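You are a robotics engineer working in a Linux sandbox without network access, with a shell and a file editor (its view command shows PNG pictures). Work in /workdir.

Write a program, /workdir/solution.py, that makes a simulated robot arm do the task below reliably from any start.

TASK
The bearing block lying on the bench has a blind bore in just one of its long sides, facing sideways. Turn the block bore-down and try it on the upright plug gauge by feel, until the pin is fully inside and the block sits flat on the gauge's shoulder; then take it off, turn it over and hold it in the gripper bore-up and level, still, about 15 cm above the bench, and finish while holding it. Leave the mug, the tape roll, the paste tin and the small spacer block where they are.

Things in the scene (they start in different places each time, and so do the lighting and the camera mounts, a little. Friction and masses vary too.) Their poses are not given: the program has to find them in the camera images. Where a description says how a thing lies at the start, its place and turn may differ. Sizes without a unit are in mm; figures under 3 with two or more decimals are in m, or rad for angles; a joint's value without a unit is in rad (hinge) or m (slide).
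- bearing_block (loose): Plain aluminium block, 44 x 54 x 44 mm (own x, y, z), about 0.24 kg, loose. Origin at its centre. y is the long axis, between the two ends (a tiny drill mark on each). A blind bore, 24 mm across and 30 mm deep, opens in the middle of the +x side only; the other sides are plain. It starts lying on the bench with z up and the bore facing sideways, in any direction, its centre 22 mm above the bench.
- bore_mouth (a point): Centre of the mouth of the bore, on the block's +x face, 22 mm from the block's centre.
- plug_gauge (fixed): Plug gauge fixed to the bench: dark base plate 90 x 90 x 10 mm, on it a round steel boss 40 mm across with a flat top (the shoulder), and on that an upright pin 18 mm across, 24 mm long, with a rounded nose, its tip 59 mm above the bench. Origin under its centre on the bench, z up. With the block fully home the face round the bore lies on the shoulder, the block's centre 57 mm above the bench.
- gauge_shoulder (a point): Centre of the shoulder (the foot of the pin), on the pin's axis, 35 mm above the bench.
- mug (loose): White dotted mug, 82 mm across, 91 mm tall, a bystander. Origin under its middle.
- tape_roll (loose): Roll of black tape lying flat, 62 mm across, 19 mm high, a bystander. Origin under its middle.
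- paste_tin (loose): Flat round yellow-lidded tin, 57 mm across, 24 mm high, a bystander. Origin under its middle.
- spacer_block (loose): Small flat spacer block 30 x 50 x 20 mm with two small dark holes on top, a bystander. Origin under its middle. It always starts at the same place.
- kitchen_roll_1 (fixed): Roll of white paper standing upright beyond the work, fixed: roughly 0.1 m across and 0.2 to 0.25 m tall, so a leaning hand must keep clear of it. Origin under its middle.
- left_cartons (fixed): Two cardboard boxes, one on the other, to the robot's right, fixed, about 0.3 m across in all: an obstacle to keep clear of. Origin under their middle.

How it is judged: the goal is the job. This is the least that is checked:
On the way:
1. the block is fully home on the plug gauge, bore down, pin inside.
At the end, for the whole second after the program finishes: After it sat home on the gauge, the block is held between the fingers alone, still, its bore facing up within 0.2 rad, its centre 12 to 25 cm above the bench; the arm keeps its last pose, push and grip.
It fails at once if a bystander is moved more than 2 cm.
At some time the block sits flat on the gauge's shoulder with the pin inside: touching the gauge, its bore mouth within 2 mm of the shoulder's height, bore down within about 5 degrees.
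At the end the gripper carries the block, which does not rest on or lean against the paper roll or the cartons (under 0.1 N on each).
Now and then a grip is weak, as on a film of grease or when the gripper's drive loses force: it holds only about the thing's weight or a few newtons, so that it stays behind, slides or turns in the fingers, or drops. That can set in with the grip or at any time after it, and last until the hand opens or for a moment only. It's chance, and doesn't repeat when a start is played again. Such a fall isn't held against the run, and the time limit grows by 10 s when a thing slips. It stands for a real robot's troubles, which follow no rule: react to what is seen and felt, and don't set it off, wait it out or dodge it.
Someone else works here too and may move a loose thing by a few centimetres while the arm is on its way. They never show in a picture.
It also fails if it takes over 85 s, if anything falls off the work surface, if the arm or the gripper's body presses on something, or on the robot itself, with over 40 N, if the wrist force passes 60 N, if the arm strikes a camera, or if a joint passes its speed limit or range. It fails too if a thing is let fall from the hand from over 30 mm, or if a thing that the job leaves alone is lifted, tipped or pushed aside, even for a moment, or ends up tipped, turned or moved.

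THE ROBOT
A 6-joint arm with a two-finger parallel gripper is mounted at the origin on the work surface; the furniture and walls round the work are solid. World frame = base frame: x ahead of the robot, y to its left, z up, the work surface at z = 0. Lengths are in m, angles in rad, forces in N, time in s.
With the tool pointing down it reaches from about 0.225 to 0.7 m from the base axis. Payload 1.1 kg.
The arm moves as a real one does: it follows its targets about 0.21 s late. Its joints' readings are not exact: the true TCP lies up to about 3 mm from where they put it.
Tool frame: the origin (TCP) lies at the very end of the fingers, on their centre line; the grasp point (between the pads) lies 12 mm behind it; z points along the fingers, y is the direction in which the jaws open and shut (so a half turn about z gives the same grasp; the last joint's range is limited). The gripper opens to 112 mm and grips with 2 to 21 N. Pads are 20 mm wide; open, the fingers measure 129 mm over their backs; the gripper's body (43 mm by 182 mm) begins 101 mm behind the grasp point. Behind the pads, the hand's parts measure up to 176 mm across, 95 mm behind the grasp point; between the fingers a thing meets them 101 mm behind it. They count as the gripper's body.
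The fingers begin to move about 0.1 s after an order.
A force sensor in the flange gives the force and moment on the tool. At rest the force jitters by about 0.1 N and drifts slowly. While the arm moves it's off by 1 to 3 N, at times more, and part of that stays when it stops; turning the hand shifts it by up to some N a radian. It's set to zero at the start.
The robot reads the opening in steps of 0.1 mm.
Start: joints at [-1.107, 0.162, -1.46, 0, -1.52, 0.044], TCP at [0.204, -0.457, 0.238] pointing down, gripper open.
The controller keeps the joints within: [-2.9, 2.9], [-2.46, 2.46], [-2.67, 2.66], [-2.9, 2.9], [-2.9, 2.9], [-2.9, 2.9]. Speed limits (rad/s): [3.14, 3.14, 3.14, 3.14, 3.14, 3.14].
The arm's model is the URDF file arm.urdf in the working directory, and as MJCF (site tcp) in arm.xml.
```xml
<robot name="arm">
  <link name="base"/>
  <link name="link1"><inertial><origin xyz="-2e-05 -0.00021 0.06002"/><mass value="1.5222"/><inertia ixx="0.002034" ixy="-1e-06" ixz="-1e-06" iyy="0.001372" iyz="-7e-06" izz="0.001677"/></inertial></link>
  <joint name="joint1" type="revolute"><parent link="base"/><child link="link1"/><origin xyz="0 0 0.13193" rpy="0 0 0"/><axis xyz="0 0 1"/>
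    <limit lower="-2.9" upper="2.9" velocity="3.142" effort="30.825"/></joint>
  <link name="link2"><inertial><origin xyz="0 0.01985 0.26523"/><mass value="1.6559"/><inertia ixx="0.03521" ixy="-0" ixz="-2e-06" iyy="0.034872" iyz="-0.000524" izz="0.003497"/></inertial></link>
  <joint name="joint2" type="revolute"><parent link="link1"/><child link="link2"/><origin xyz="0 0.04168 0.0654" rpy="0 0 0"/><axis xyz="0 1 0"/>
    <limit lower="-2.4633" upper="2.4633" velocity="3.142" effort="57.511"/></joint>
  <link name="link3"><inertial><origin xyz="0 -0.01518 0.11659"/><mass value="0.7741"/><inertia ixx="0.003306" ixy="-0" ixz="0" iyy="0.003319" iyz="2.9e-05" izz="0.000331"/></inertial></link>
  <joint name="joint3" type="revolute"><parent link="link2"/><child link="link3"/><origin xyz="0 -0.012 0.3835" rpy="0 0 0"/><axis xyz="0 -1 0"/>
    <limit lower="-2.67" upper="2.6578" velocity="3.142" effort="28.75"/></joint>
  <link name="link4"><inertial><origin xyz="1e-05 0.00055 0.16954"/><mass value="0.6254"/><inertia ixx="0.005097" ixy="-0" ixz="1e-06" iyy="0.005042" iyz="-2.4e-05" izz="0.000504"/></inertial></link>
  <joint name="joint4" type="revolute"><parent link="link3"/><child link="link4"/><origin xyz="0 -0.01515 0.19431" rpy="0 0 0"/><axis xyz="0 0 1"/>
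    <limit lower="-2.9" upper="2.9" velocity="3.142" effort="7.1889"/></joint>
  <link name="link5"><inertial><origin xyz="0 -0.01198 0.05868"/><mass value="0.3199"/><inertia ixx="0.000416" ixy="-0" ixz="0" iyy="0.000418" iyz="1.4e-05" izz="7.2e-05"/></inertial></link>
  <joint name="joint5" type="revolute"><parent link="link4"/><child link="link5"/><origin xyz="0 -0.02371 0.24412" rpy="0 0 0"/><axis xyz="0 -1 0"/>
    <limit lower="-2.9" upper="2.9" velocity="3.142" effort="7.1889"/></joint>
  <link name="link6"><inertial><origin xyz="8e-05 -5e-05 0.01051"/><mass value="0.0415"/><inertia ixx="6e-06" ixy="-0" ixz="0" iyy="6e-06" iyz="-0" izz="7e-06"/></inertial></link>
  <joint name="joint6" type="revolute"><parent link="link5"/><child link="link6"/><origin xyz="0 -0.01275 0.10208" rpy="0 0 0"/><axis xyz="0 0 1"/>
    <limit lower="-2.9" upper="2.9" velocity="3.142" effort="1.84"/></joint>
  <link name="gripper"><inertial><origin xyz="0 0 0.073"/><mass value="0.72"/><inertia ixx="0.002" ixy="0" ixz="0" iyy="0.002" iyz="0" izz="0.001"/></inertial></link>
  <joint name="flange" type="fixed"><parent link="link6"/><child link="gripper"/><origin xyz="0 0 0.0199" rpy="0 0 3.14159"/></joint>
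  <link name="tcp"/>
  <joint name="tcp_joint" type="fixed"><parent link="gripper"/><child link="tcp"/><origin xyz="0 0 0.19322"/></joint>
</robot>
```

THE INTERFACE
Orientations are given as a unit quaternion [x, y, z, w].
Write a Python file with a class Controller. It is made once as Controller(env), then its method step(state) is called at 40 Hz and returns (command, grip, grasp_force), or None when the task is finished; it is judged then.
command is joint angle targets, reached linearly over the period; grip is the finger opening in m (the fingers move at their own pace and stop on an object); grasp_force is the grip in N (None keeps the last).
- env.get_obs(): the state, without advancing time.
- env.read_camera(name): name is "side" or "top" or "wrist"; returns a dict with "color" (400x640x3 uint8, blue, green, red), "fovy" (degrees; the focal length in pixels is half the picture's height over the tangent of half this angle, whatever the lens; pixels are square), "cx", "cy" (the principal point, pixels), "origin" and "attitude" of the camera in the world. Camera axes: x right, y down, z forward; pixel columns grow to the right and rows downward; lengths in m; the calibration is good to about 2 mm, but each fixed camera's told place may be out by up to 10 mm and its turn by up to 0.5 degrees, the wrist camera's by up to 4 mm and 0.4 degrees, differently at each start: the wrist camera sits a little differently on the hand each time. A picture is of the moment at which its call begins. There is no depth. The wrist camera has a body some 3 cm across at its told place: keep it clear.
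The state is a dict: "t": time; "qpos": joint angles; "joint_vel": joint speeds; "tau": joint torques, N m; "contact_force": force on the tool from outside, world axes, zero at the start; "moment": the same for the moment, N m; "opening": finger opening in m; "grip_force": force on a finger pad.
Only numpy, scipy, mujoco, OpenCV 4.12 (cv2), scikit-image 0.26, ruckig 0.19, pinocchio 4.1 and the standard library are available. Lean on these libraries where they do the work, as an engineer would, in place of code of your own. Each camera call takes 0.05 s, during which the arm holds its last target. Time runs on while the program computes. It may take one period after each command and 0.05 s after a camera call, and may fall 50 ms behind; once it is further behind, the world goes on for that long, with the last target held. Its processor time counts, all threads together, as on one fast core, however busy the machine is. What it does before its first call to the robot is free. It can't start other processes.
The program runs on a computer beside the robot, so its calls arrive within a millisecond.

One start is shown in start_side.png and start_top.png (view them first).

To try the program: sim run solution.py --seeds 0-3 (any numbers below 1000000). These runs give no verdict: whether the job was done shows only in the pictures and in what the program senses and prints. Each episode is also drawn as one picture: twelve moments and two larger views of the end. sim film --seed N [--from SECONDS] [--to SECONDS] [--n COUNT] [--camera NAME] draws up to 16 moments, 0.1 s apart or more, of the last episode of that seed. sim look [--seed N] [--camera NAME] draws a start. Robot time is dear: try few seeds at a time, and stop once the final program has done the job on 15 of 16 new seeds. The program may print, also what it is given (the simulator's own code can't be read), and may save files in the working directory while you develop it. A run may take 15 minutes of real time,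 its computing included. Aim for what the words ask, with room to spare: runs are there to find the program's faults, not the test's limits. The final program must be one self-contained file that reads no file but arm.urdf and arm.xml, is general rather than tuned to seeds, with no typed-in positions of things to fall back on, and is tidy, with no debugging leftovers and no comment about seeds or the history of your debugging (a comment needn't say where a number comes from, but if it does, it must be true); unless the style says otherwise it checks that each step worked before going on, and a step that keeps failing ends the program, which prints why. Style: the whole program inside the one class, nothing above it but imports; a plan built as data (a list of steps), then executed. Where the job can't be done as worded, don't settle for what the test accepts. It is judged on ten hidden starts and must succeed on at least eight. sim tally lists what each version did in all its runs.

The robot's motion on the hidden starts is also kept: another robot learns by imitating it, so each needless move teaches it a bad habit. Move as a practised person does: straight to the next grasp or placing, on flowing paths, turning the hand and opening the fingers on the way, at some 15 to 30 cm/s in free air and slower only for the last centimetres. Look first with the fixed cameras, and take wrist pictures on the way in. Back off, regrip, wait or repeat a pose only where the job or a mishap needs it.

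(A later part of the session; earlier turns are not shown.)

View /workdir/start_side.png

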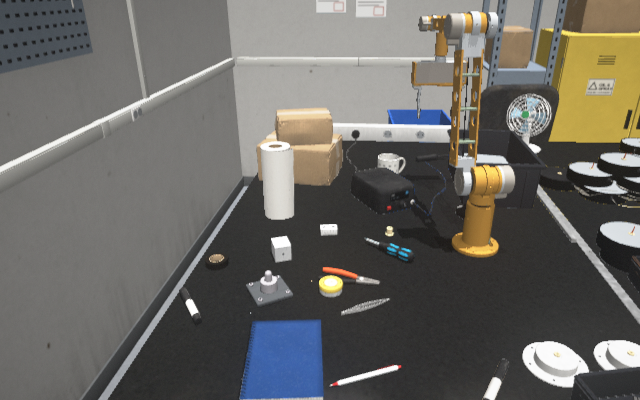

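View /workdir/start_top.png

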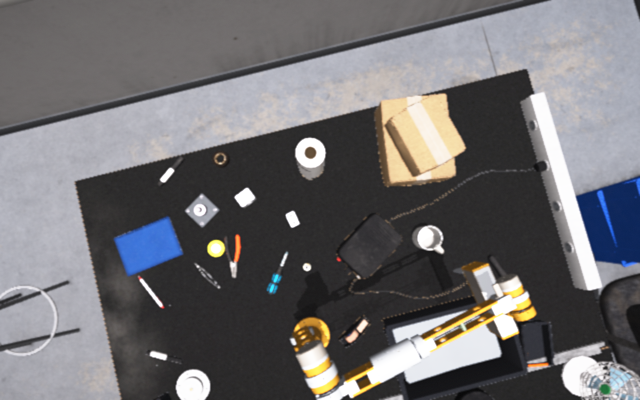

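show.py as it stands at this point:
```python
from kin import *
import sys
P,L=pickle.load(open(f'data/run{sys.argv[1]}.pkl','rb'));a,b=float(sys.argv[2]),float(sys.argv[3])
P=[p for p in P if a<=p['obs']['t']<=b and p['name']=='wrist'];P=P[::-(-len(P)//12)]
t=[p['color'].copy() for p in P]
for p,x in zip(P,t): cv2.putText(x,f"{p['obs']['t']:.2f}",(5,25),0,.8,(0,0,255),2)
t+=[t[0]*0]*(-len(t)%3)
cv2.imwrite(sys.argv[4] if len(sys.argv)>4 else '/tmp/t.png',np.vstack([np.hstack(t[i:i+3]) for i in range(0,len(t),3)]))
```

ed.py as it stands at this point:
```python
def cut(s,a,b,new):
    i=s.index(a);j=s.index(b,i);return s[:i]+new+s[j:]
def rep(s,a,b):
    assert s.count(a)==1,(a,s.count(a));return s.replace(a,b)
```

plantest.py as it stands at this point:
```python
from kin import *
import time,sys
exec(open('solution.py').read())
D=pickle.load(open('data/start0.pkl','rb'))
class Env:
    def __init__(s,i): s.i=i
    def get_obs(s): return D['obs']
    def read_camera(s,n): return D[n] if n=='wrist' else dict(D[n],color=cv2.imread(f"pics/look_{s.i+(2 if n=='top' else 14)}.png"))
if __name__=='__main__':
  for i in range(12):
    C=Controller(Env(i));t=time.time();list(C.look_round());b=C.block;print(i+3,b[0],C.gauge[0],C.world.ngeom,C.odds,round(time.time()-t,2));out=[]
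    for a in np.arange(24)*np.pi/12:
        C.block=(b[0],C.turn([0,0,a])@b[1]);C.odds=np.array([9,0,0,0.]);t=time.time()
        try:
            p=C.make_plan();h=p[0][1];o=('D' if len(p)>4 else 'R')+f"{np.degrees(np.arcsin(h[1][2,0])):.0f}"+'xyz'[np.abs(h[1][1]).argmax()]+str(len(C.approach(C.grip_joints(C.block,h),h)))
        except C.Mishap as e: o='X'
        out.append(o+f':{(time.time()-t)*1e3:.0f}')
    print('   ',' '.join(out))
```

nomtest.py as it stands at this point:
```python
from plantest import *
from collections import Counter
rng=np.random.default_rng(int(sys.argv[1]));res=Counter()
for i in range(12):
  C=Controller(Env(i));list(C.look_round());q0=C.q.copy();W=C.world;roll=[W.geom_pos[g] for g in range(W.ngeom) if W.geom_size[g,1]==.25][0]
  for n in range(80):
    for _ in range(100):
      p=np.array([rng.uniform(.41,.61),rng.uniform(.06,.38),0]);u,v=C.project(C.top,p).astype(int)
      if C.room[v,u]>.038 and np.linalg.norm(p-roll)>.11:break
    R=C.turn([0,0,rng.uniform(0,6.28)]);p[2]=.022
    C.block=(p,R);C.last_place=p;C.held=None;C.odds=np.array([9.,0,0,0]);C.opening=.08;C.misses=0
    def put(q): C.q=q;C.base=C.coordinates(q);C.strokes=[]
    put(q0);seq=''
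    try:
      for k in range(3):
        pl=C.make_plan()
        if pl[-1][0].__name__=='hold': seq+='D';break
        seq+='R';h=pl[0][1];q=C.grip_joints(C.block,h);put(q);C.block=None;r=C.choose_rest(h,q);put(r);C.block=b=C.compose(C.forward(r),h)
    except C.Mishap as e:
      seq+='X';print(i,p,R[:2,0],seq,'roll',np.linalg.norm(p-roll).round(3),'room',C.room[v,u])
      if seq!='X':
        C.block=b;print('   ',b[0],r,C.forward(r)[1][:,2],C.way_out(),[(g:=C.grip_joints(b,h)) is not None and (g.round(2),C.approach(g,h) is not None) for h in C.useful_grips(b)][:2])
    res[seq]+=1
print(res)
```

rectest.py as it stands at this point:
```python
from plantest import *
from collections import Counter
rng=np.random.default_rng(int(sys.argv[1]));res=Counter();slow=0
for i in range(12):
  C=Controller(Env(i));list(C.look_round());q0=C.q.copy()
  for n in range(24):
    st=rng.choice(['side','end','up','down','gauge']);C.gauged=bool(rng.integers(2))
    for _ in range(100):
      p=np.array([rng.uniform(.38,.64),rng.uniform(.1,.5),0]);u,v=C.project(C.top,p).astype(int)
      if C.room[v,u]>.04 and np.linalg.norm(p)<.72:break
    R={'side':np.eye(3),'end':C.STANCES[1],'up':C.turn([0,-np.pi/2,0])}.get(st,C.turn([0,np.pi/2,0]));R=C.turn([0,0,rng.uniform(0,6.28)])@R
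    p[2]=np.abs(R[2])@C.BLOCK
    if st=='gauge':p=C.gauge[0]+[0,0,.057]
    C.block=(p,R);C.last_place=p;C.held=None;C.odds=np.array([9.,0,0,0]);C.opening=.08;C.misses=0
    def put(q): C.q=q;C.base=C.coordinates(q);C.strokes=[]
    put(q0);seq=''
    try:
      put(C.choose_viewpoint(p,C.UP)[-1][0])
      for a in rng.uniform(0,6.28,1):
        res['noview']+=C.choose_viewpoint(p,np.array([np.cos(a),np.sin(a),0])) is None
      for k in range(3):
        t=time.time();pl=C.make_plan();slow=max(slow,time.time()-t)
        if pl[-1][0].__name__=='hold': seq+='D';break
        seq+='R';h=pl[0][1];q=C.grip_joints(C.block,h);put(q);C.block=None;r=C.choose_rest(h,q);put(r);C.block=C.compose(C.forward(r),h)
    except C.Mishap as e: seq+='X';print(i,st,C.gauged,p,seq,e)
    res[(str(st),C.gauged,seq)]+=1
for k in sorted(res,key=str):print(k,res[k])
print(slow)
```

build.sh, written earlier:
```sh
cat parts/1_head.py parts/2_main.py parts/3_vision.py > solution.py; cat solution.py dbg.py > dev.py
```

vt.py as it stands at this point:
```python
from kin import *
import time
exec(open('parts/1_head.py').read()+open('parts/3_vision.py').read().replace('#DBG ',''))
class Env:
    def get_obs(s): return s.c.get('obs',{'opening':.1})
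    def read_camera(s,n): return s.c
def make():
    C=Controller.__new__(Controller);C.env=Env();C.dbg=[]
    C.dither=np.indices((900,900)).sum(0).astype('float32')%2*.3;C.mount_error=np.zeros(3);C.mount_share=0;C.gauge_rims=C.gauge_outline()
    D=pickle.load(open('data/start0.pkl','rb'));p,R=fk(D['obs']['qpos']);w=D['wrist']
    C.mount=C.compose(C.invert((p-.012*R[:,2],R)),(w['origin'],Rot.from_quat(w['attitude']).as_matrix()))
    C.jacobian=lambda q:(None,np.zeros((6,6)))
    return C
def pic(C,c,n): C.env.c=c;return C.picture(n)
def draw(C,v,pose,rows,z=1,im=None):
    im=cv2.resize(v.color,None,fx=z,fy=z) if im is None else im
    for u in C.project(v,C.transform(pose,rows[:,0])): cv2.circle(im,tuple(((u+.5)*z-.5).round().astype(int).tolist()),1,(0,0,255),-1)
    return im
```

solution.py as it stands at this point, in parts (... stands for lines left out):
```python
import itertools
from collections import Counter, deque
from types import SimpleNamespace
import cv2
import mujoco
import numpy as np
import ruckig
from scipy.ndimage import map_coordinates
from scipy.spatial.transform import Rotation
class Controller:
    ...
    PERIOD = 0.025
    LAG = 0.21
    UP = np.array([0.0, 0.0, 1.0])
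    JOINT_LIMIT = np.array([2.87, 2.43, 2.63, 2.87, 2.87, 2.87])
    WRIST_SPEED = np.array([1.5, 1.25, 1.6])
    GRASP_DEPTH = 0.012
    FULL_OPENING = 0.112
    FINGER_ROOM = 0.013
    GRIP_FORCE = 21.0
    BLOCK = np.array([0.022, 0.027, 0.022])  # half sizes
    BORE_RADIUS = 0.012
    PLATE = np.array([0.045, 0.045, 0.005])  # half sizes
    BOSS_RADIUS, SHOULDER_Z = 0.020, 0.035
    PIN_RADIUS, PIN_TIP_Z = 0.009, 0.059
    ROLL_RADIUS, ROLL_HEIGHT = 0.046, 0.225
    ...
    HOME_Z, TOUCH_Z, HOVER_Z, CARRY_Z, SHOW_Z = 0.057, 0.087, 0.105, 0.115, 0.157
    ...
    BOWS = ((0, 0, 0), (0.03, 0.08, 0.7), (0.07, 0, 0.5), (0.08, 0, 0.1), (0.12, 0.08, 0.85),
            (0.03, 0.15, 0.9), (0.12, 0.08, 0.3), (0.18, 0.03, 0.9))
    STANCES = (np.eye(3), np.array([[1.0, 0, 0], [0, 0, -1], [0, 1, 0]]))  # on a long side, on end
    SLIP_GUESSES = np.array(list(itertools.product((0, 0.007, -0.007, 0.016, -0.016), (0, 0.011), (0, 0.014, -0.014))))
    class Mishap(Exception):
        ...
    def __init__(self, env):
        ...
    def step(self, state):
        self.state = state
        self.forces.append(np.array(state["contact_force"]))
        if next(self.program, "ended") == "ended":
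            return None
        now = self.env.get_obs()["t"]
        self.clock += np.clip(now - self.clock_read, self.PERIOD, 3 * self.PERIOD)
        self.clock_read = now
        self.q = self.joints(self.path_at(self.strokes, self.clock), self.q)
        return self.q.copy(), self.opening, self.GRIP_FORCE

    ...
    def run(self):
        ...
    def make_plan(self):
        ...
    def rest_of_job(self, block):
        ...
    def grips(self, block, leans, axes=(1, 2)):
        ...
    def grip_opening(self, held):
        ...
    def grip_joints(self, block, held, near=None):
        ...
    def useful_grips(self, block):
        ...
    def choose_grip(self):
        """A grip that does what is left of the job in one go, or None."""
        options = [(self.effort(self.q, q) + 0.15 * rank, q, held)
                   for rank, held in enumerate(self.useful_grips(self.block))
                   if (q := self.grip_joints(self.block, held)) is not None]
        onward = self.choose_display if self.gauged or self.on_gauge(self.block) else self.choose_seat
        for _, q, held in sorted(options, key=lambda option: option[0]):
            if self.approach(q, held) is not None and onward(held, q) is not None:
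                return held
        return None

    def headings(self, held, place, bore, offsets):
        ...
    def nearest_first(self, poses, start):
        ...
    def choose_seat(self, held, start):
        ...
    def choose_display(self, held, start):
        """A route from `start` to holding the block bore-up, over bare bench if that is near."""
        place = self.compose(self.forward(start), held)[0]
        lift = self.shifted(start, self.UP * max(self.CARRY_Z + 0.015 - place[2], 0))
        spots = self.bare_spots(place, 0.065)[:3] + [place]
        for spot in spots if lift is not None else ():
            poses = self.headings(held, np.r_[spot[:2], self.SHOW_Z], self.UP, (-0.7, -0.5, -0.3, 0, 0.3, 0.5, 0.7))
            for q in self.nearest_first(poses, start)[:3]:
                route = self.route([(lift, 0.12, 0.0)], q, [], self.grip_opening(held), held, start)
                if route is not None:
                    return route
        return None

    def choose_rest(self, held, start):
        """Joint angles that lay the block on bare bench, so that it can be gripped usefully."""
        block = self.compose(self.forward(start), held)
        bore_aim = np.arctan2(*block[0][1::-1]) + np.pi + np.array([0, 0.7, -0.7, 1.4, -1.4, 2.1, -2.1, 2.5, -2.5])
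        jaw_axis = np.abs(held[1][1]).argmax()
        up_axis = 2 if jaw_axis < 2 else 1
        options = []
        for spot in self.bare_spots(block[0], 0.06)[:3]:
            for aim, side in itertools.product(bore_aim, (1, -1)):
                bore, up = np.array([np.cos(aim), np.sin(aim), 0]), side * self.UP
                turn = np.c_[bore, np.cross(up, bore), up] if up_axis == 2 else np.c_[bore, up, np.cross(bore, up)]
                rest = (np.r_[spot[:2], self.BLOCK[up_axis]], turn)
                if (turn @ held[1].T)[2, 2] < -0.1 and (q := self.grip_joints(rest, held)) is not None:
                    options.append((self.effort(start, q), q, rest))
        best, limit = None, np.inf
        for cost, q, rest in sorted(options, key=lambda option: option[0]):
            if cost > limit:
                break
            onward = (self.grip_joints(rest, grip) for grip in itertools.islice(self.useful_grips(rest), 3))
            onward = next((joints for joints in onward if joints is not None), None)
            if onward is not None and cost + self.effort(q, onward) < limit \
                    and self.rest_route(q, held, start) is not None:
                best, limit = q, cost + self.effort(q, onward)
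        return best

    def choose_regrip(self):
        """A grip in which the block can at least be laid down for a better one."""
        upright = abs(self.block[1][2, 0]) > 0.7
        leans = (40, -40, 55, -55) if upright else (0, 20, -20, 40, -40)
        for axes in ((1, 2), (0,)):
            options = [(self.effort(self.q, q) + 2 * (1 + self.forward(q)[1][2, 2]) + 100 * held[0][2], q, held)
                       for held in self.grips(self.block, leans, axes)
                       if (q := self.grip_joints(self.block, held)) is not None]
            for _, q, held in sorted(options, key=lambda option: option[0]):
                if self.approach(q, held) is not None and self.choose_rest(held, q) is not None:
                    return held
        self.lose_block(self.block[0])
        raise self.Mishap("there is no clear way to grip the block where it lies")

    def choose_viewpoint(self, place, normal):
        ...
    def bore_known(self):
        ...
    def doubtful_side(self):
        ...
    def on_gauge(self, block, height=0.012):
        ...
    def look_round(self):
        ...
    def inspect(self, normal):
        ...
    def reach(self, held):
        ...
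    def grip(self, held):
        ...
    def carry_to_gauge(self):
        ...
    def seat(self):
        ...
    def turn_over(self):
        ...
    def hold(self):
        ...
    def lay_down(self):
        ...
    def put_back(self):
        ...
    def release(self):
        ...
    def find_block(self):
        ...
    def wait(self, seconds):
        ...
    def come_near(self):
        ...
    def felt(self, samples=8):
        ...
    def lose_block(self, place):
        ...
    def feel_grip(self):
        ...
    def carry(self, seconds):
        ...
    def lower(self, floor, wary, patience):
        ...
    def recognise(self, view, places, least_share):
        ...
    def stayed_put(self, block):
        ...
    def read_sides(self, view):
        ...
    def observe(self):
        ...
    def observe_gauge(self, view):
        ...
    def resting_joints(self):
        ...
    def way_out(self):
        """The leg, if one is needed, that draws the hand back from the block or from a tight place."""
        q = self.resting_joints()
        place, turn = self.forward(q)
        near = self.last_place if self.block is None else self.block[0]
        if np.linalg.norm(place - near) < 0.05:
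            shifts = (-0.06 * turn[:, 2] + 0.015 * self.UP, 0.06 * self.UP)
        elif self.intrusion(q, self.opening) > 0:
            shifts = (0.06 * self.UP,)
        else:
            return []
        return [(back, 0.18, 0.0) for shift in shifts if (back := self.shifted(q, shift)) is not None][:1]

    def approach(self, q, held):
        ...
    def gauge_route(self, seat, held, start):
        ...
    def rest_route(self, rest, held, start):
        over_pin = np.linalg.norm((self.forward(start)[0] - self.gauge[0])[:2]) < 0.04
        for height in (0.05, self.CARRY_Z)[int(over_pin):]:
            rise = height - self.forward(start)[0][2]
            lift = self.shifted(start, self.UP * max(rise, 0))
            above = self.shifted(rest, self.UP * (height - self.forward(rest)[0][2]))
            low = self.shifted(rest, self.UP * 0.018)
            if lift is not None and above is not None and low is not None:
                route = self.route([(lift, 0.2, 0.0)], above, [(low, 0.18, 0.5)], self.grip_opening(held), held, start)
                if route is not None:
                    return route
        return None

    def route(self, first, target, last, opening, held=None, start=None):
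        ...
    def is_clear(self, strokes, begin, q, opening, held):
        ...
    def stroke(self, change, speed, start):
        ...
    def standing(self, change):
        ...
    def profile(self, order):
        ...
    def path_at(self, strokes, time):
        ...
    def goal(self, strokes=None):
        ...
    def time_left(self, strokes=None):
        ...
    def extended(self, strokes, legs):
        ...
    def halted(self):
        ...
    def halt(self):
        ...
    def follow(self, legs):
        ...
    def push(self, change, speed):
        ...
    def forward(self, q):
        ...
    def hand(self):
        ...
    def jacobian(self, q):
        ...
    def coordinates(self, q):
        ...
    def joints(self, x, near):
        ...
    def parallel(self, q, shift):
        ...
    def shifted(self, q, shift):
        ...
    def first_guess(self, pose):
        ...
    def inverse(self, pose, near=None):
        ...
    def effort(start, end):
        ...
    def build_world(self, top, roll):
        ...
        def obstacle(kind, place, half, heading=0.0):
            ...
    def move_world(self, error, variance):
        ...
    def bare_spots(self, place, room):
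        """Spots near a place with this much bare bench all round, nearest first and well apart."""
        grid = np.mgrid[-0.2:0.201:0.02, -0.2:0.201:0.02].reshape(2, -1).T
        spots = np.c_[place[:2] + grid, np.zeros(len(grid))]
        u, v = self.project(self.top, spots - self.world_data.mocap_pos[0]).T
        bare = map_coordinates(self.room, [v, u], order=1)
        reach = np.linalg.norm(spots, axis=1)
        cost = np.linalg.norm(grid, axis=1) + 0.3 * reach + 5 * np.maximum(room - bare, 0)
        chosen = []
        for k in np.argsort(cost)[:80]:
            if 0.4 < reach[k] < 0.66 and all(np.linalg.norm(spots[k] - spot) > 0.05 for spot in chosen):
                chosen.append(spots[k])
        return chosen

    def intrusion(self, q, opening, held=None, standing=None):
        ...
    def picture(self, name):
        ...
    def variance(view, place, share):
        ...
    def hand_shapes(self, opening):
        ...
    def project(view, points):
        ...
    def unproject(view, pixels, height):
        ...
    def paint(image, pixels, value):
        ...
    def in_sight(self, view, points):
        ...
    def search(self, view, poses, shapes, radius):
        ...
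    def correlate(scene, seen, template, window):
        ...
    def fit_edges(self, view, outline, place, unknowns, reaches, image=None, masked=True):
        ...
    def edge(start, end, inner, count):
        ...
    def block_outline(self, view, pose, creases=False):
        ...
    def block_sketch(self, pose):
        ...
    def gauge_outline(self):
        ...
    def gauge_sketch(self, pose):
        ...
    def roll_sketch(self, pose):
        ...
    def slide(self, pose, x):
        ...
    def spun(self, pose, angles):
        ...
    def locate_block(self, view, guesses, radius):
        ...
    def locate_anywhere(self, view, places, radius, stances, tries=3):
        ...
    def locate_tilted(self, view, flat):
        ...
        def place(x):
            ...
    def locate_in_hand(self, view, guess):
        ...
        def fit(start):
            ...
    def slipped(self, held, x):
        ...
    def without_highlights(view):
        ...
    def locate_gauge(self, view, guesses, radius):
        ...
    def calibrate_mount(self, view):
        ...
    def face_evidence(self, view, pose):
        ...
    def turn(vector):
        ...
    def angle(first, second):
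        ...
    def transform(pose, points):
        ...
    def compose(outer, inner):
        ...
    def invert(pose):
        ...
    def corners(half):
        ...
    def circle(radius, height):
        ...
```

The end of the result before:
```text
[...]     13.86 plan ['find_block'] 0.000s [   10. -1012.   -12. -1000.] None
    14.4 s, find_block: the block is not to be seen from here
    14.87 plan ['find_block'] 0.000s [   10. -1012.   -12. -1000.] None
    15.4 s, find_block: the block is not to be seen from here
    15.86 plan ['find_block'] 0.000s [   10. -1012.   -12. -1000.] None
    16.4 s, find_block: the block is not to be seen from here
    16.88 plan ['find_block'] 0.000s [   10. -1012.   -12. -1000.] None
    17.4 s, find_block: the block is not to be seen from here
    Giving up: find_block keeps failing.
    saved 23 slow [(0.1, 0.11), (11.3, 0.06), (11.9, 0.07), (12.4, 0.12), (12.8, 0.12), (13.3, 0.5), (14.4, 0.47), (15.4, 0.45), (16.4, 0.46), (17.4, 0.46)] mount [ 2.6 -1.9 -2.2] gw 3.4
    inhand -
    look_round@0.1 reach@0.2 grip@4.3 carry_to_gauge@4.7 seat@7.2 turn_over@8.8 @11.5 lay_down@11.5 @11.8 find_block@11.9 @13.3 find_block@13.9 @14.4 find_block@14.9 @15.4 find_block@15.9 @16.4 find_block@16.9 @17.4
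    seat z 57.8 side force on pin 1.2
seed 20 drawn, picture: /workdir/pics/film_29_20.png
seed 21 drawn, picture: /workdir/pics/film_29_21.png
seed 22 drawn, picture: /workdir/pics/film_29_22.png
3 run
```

```bash
cd /workdir; python show.py 23 11.7 17 /tmp/t.png
```

View /tmp/t.png

View /workdir/pics/film_29_22.png

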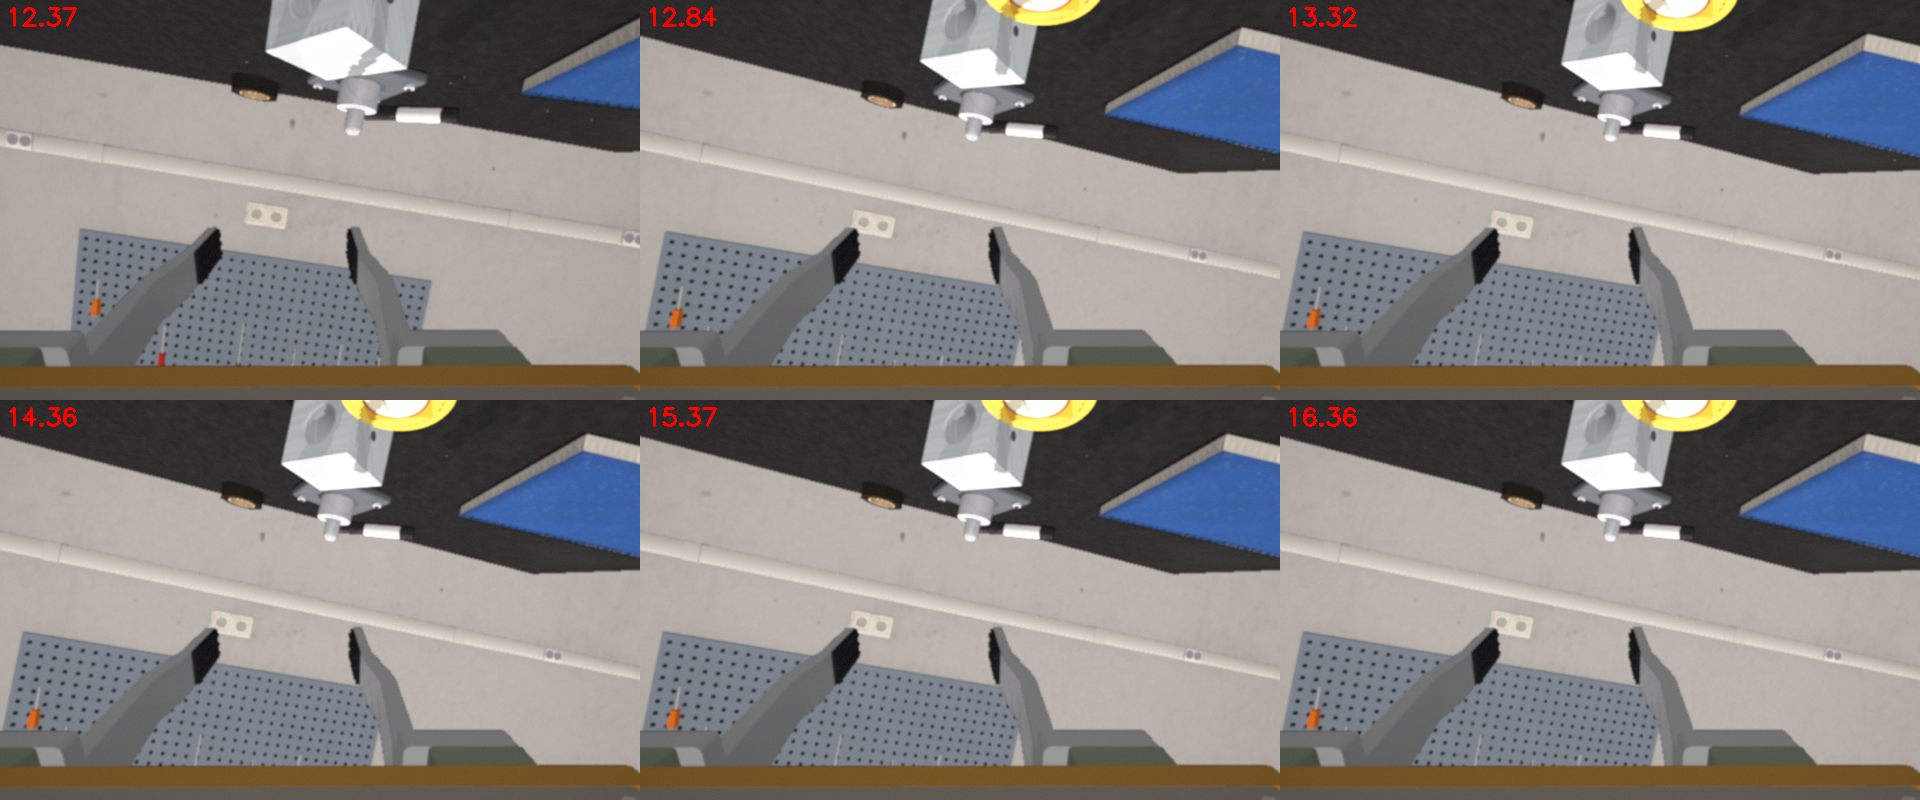

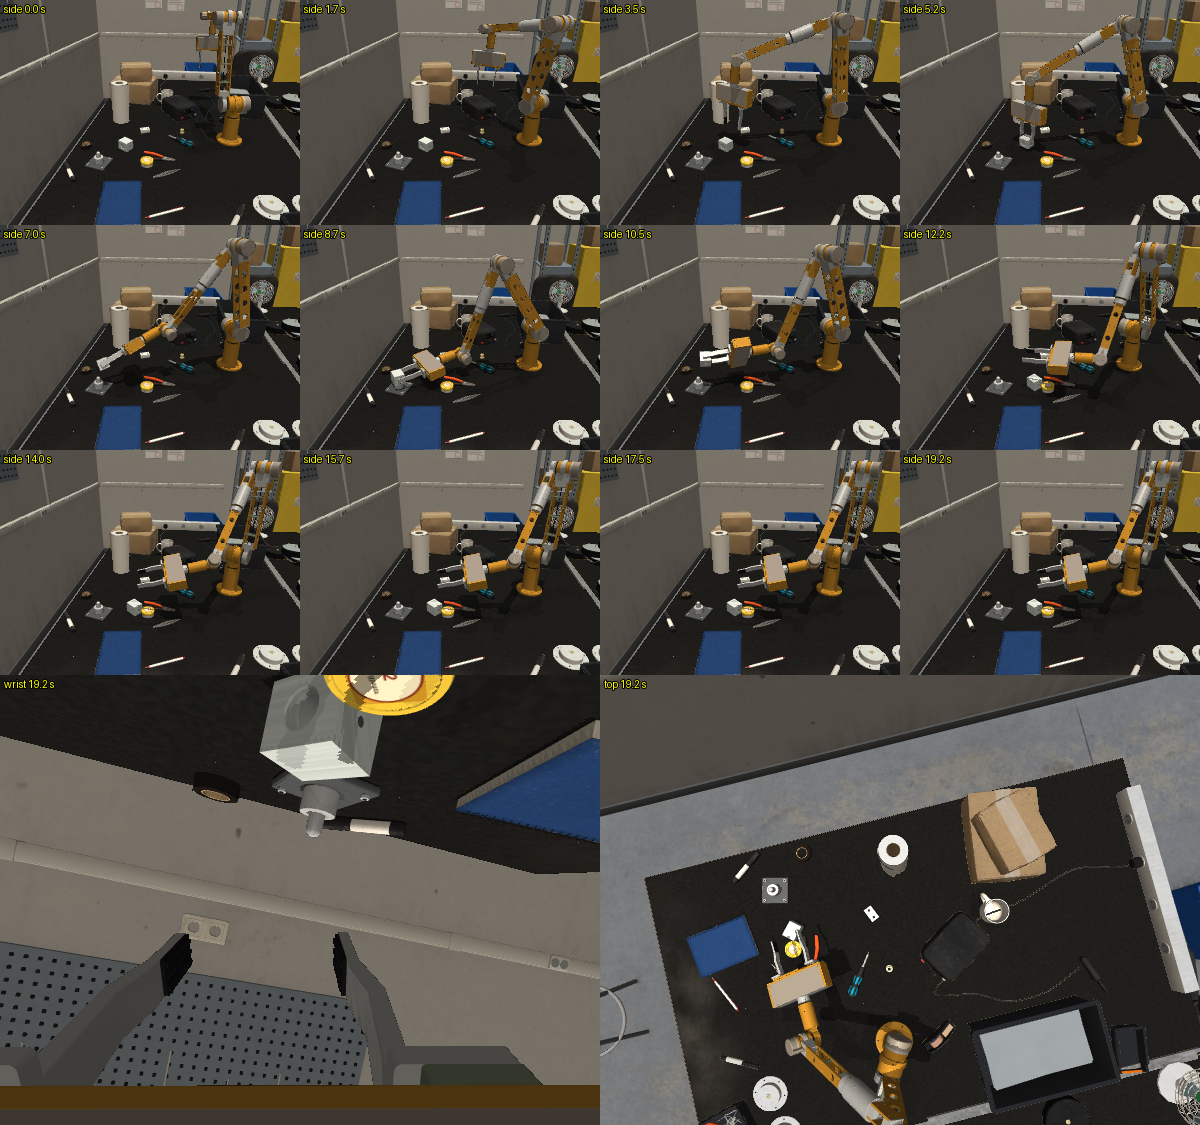

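```bash
cd /workdir; python - <<'E'
from ed import *
s=open('parts/1_head.py').read()
s=cut(s,"    BOWS =","    STANCES",'''    BOWS = ((0, 0, 0), (0.03, 0.08, 0.7), (0.07, 0, 0.5), (0.08, 0, 0.1), (0.06, -0.07, 0.35), (0.12, 0.08, 0.85),
            (0.03, 0.15, 0.9), (0.12, 0.08, 0.3), (0.18, 0.03, 0.9), (0.15, -0.12, 0.4))
''')
open('parts/1_head.py','w').write(s)
s=open('parts/2_main.py').read()
s=rep(s,'''        near = self.last_place if self.block is None else self.block[0]
        if np.linalg.norm(place - near) < 0.05:''','''        near = np.r_[self.last_place[:2], 0.04] if self.block is None else self.block[0]
        if np.linalg.norm(place - near) < 0.05:''')
s=rep(s,"        elif self.intrusion(q, self.opening) > 0:","        elif self.intrusion(q, self.opening) > 0 or (self.block is None and place[2] < 0.18):")
s=rep(s,"self.bare_spots(place, 0.065)","self.bare_spots(place, 0.075)");s=rep(s,"0.3 * reach","0.15 * reach")
open('parts/2_main.py','w').write(s)
E
sh build.sh; cat > midtest.py <<'E'
from plantest import *
from collections import Counter
rng=np.random.default_rng(0);res=Counter();slow=0
for i in range(12):
  for n in range(4):
    C=Controller(Env(i));list(C.look_round());p=C.block[0];C.block=(p,C.turn([0,0,rng.uniform(0,6.28)]));C.odds=np.array([9.,0,0,0])
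    def put(q): C.q=q;C.base=C.coordinates(q);C.strokes=[]
    h=C.choose_grip()
    if h is None: continue
    q=C.grip_joints(C.block,h);put(q);C.block=None;seat=C.choose_seat(h,q);Q=[]
    for st,route in ((q,lambda:C.gauge_route(seat,h,q)),(seat,lambda:C.choose_display(h,seat))):
      put(st);C.follow(route());qq=st
      for t in np.arange(0,C.time_left()+.3,.3): qq=C.joints(C.path_at(C.strokes,t),qq);Q.append(qq)
    for j,qq in enumerate(Q):
      put(qq);C.opening=.08;C.last_place=C.forward(qq)[0]+np.r_[rng.normal(0,.03,2),0]
      a=C.choose_viewpoint(np.r_[C.last_place[:2],.022],C.UP) is not None
      h2=C.slipped(h,np.array([rng.normal(0,.005),rng.normal(0,.004),rng.normal(0,.01)]));t=time.time()
      b=C.choose_rest(h2,qq) is not None;slow=max(slow,time.time()-t)
      res[a,b]+=1
      if not(a and b):print(i,j,a,b,qq.round(2),C.forward(qq)[0].round(3),round(C.intrusion(qq,.054,h2),4),round(float(np.degrees(C.angle(h[1],h2[1])))))
print(res,slow)
E
python midtest.py | tail -40
```

```text
7 13 True False [ 0.54  0.57 -2.09 -0.36  0.97  0.17] [0.572 0.425 0.097] -0.0 17
7 14 True False [ 0.54  0.49 -2.1  -0.38  0.92  0.16] [0.57  0.425 0.126] -0.0 13
7 16 True False [ 0.46  0.49 -2.16 -0.6   1.09 -0.67] [0.537 0.42  0.138] -0.0 25
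8 2 True False [ 0.36  0.36 -1.63 -0.14 -1.09 -2.03] [0.542 0.143 0.085] -0.0 21
8 12 True False [ 0.4   0.52 -2.41 -0.79  1.28  0.15] [0.408 0.384 0.065] 0.0234 30
8 16 True False [ 0.27  0.35 -2.42 -0.94  1.27 -0.57] [0.43  0.357 0.137] -0.0 33
8 20 True False [ 0.04  0.54 -2.27 -1.16  1.54 -2.49] [0.479 0.295 0.154] -0.0 23
8 2 True False [ 0.25  0.39 -1.55  0.09 -1.17  1.82] [0.542 0.143 0.085] -0.0 17
8 5 True False [ 0.52 -0.03 -2.16 -0.31 -0.39  1.33] [0.498 0.222 0.112] -0.0 3
8 9 True False [ 0.29  0.31 -2.41 -1.04  1.1   0.44] [0.42  0.362 0.106] -0.0 33
8 12 True False [ 0.26  0.64 -2.29 -1.12  1.39  0.19] [0.408 0.384 0.057] 0.027 20
8 14 True False [ 0.26  0.52 -2.31 -1.15  1.35  0.29] [0.408 0.384 0.097] -0.0 32
8 16 True False [ 0.22  0.43 -2.33 -1.17  1.34 -0.02] [0.418 0.372 0.133] -0.0 13
9 9 True False [ 0.49  0.5  -2.1  -0.71  0.91  0.39] [0.535 0.444 0.106] -0.0 15
9 12 True False [ 0.47  0.69 -2.05 -0.72  1.12  0.26] [0.532 0.453 0.057] 0.0323 20
9 4 True False [ 0.54  0.4  -1.52 -0.03 -0.92  1.25] [0.576 0.313 0.113] -0.0 19
9 13 True False [ 0.46  0.67 -2.05 -0.73  1.1   0.28] [0.532 0.453 0.065] 0.0269 16
9 16 True False [ 0.42  0.51 -2.1  -0.83  1.08 -0.01] [0.525 0.441 0.133] -0.0 11
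9 18 True False [ 0.33  0.53 -2.14 -0.94  1.25 -0.97] [0.507 0.411 0.141] -0.0 12
9 1 True False [ 0.54  0.7  -1.24 -0.14 -1.24 -1.27] [0.586 0.279 0.035] -0.0 19
9 2 True False [ 0.54  0.66 -1.19 -0.14 -1.33 -1.28] [0.586 0.279 0.085] -0.0 4
9 9 True False [ 0.61  0.49 -2.14 -0.35  0.9   0.12] [0.534 0.448 0.105] -0.0 5
9 8 True False [ 0.51  0.43 -2.12 -0.66  0.78  0.62] [0.539 0.433 0.106] -0.0 11
9 21 True False [ 0.15  0.61 -2.16 -1.16  1.56 -2.76] [0.473 0.355 0.157] -0.0 5
10 9 True False [ 0.55  0.39 -2.34 -0.36  1.01  0.07] [0.488 0.384 0.105] -0.0 34
10 10 True False [ 0.55  0.42 -2.33 -0.37  1.06  0.14] [0.489 0.389 0.105] -0.0 16
10 2 True False [ 0.34  0.13 -1.89  0.12 -1.03  2.3 ] [0.444 0.164 0.085] -0.0 45
10 14 True False [ 0.38  0.4  -2.3  -0.76  1.1   0.36] [0.487 0.386 0.127] -0.0 21
11 3 True False [ 0.39 -0.01 -1.99 -0.16 -1.05 -1.53] [0.428 0.108 0.114] -0.0 27
11 17 True False [ 0.32  0.47 -2.26 -0.74  1.23 -1.16] [0.519 0.364 0.142] -0.0 2
11 18 True False [ 0.27  0.49 -2.26 -0.87  1.33 -1.64] [0.499 0.361 0.146] -0.0 44
11 19 True False [ 0.21  0.53 -2.25 -1.    1.43 -2.12] [0.48  0.358 0.151] -0.0 9
11 18 True False [ 0.21  0.52 -2.2  -1.02  1.35 -1.46] [0.504 0.362 0.145] -0.0 18
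11 19 True False [ 0.19  0.54 -2.2  -1.08  1.43 -1.94] [0.485 0.359 0.15 ] -0.0 42
11 11 True False [ 0.48  0.64 -2.15 -0.34  1.09  0.12] [0.572 0.373 0.057] 0.0381 58
11 1 True False [ 0.33  0.08 -2.09 -0.12 -0.87 -2.34] [0.42  0.093 0.035] -0.0 25
11 7 True False [ 0.48  0.19 -2.3  -0.3   0.52 -0.42] [0.537 0.309 0.107] -0.0 1
11 15 True False [ 0.44  0.44 -2.21 -0.48  1.02 -0.2 ] [0.557 0.371 0.133] -0.0 11
11 17 True False [ 0.32  0.47 -2.26 -0.74  1.23 -1.16] [0.519 0.364 0.142] -0.0 19
Counter({(True, True): 782, (True, False): 127}) 0.09171438217163086
```

```bash
cd /workdir; python - <<'E'
from ed import *
s=open('parts/2_main.py').read()
s=cut(s,"    def choose_rest(","    def choose_regrip(",'''    def choose_rest(self, held, start):
        """Joint angles with the block just above bare bench, bore sideways, ready for a useful grip."""
        place = self.compose(self.forward(start), held)[0]
        aims = np.arctan2(place[1], place[0]) + np.pi + np.array([0, 0.7, -0.7, 1.4, -1.4, 2.1, -2.1, 2.5, -2.5])
        up_axis = 1 if abs(held[1][1, 2]) > 0.7 else 2
        options = []
        for spot, aim, side in itertools.product(self.bare_spots(place, 0.06)[:3], aims, (1, -1)):
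            bore, up = np.array([np.cos(aim), np.sin(aim), 0]), side * self.UP
            turn = np.c_[bore, np.cross(up, bore), up] if up_axis == 2 else np.c_[bore, up, np.cross(bore, up)]
            rest = (np.r_[spot[:2], self.BLOCK[up_axis]], turn)
            if (turn @ held[1].T)[2, 2] < -0.1:
                q = self.grip_joints((rest[0] + 0.018 * self.UP, turn), held)
                options += [] if q is None else [(self.effort(start, q), q, rest)]
        best, least = None, np.inf
        for cost, q, rest in sorted(options, key=lambda option: option[0]):
            if cost > least:
                break
            onward = (self.grip_joints(rest, grip) for grip in itertools.islice(self.useful_grips(rest), 2))
            cost += min([self.effort(q, joints) for joints in onward if joints is not None], default=100)
            if cost < least and self.rest_route(q, held, start) is not None:
                best, least = q, cost
        return best

''')
s=cut(s,"            low = self.shifted(rest,","        return None\n\n    def route(",'''            if lift is not None and above is not None:
                route = self.route([(lift, 0.2, 0.0)], above, [(rest, 0.18, 0.5)], self.grip_opening(held), held, start)
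                if route is not None:
                    return route
''')
open('parts/2_main.py','w').write(s)
E
sh build.sh; python midtest.py | tail -20; python nomtest.py 0; python rectest.py 0 | grep "X"
```

```text
3 18 True False [ 0.75  0.25 -2.64  0.1   1.4   1.64] [0.404 0.304 0.167] -0.0 18
6 13 True False [ 0.48  0.49 -2.47 -0.36  1.26  0.07] [0.453 0.33  0.065] 0.0342 35
7 13 True False [ 0.54  0.57 -2.09 -0.36  0.97  0.17] [0.572 0.425 0.097] 0.0145 41
Counter({(True, True): 906, (True, False): 3}) 0.09665131568908691
Counter({'D': 741, 'RD': 219})
5 down True [0.5795 0.2307 0.022 ] RX there is no clear way to grip the block where it lies
10 down True [0.5881 0.1993 0.022 ] RX there is no clear way to grip the block where it lies
('down', True, 'RX') 2
```

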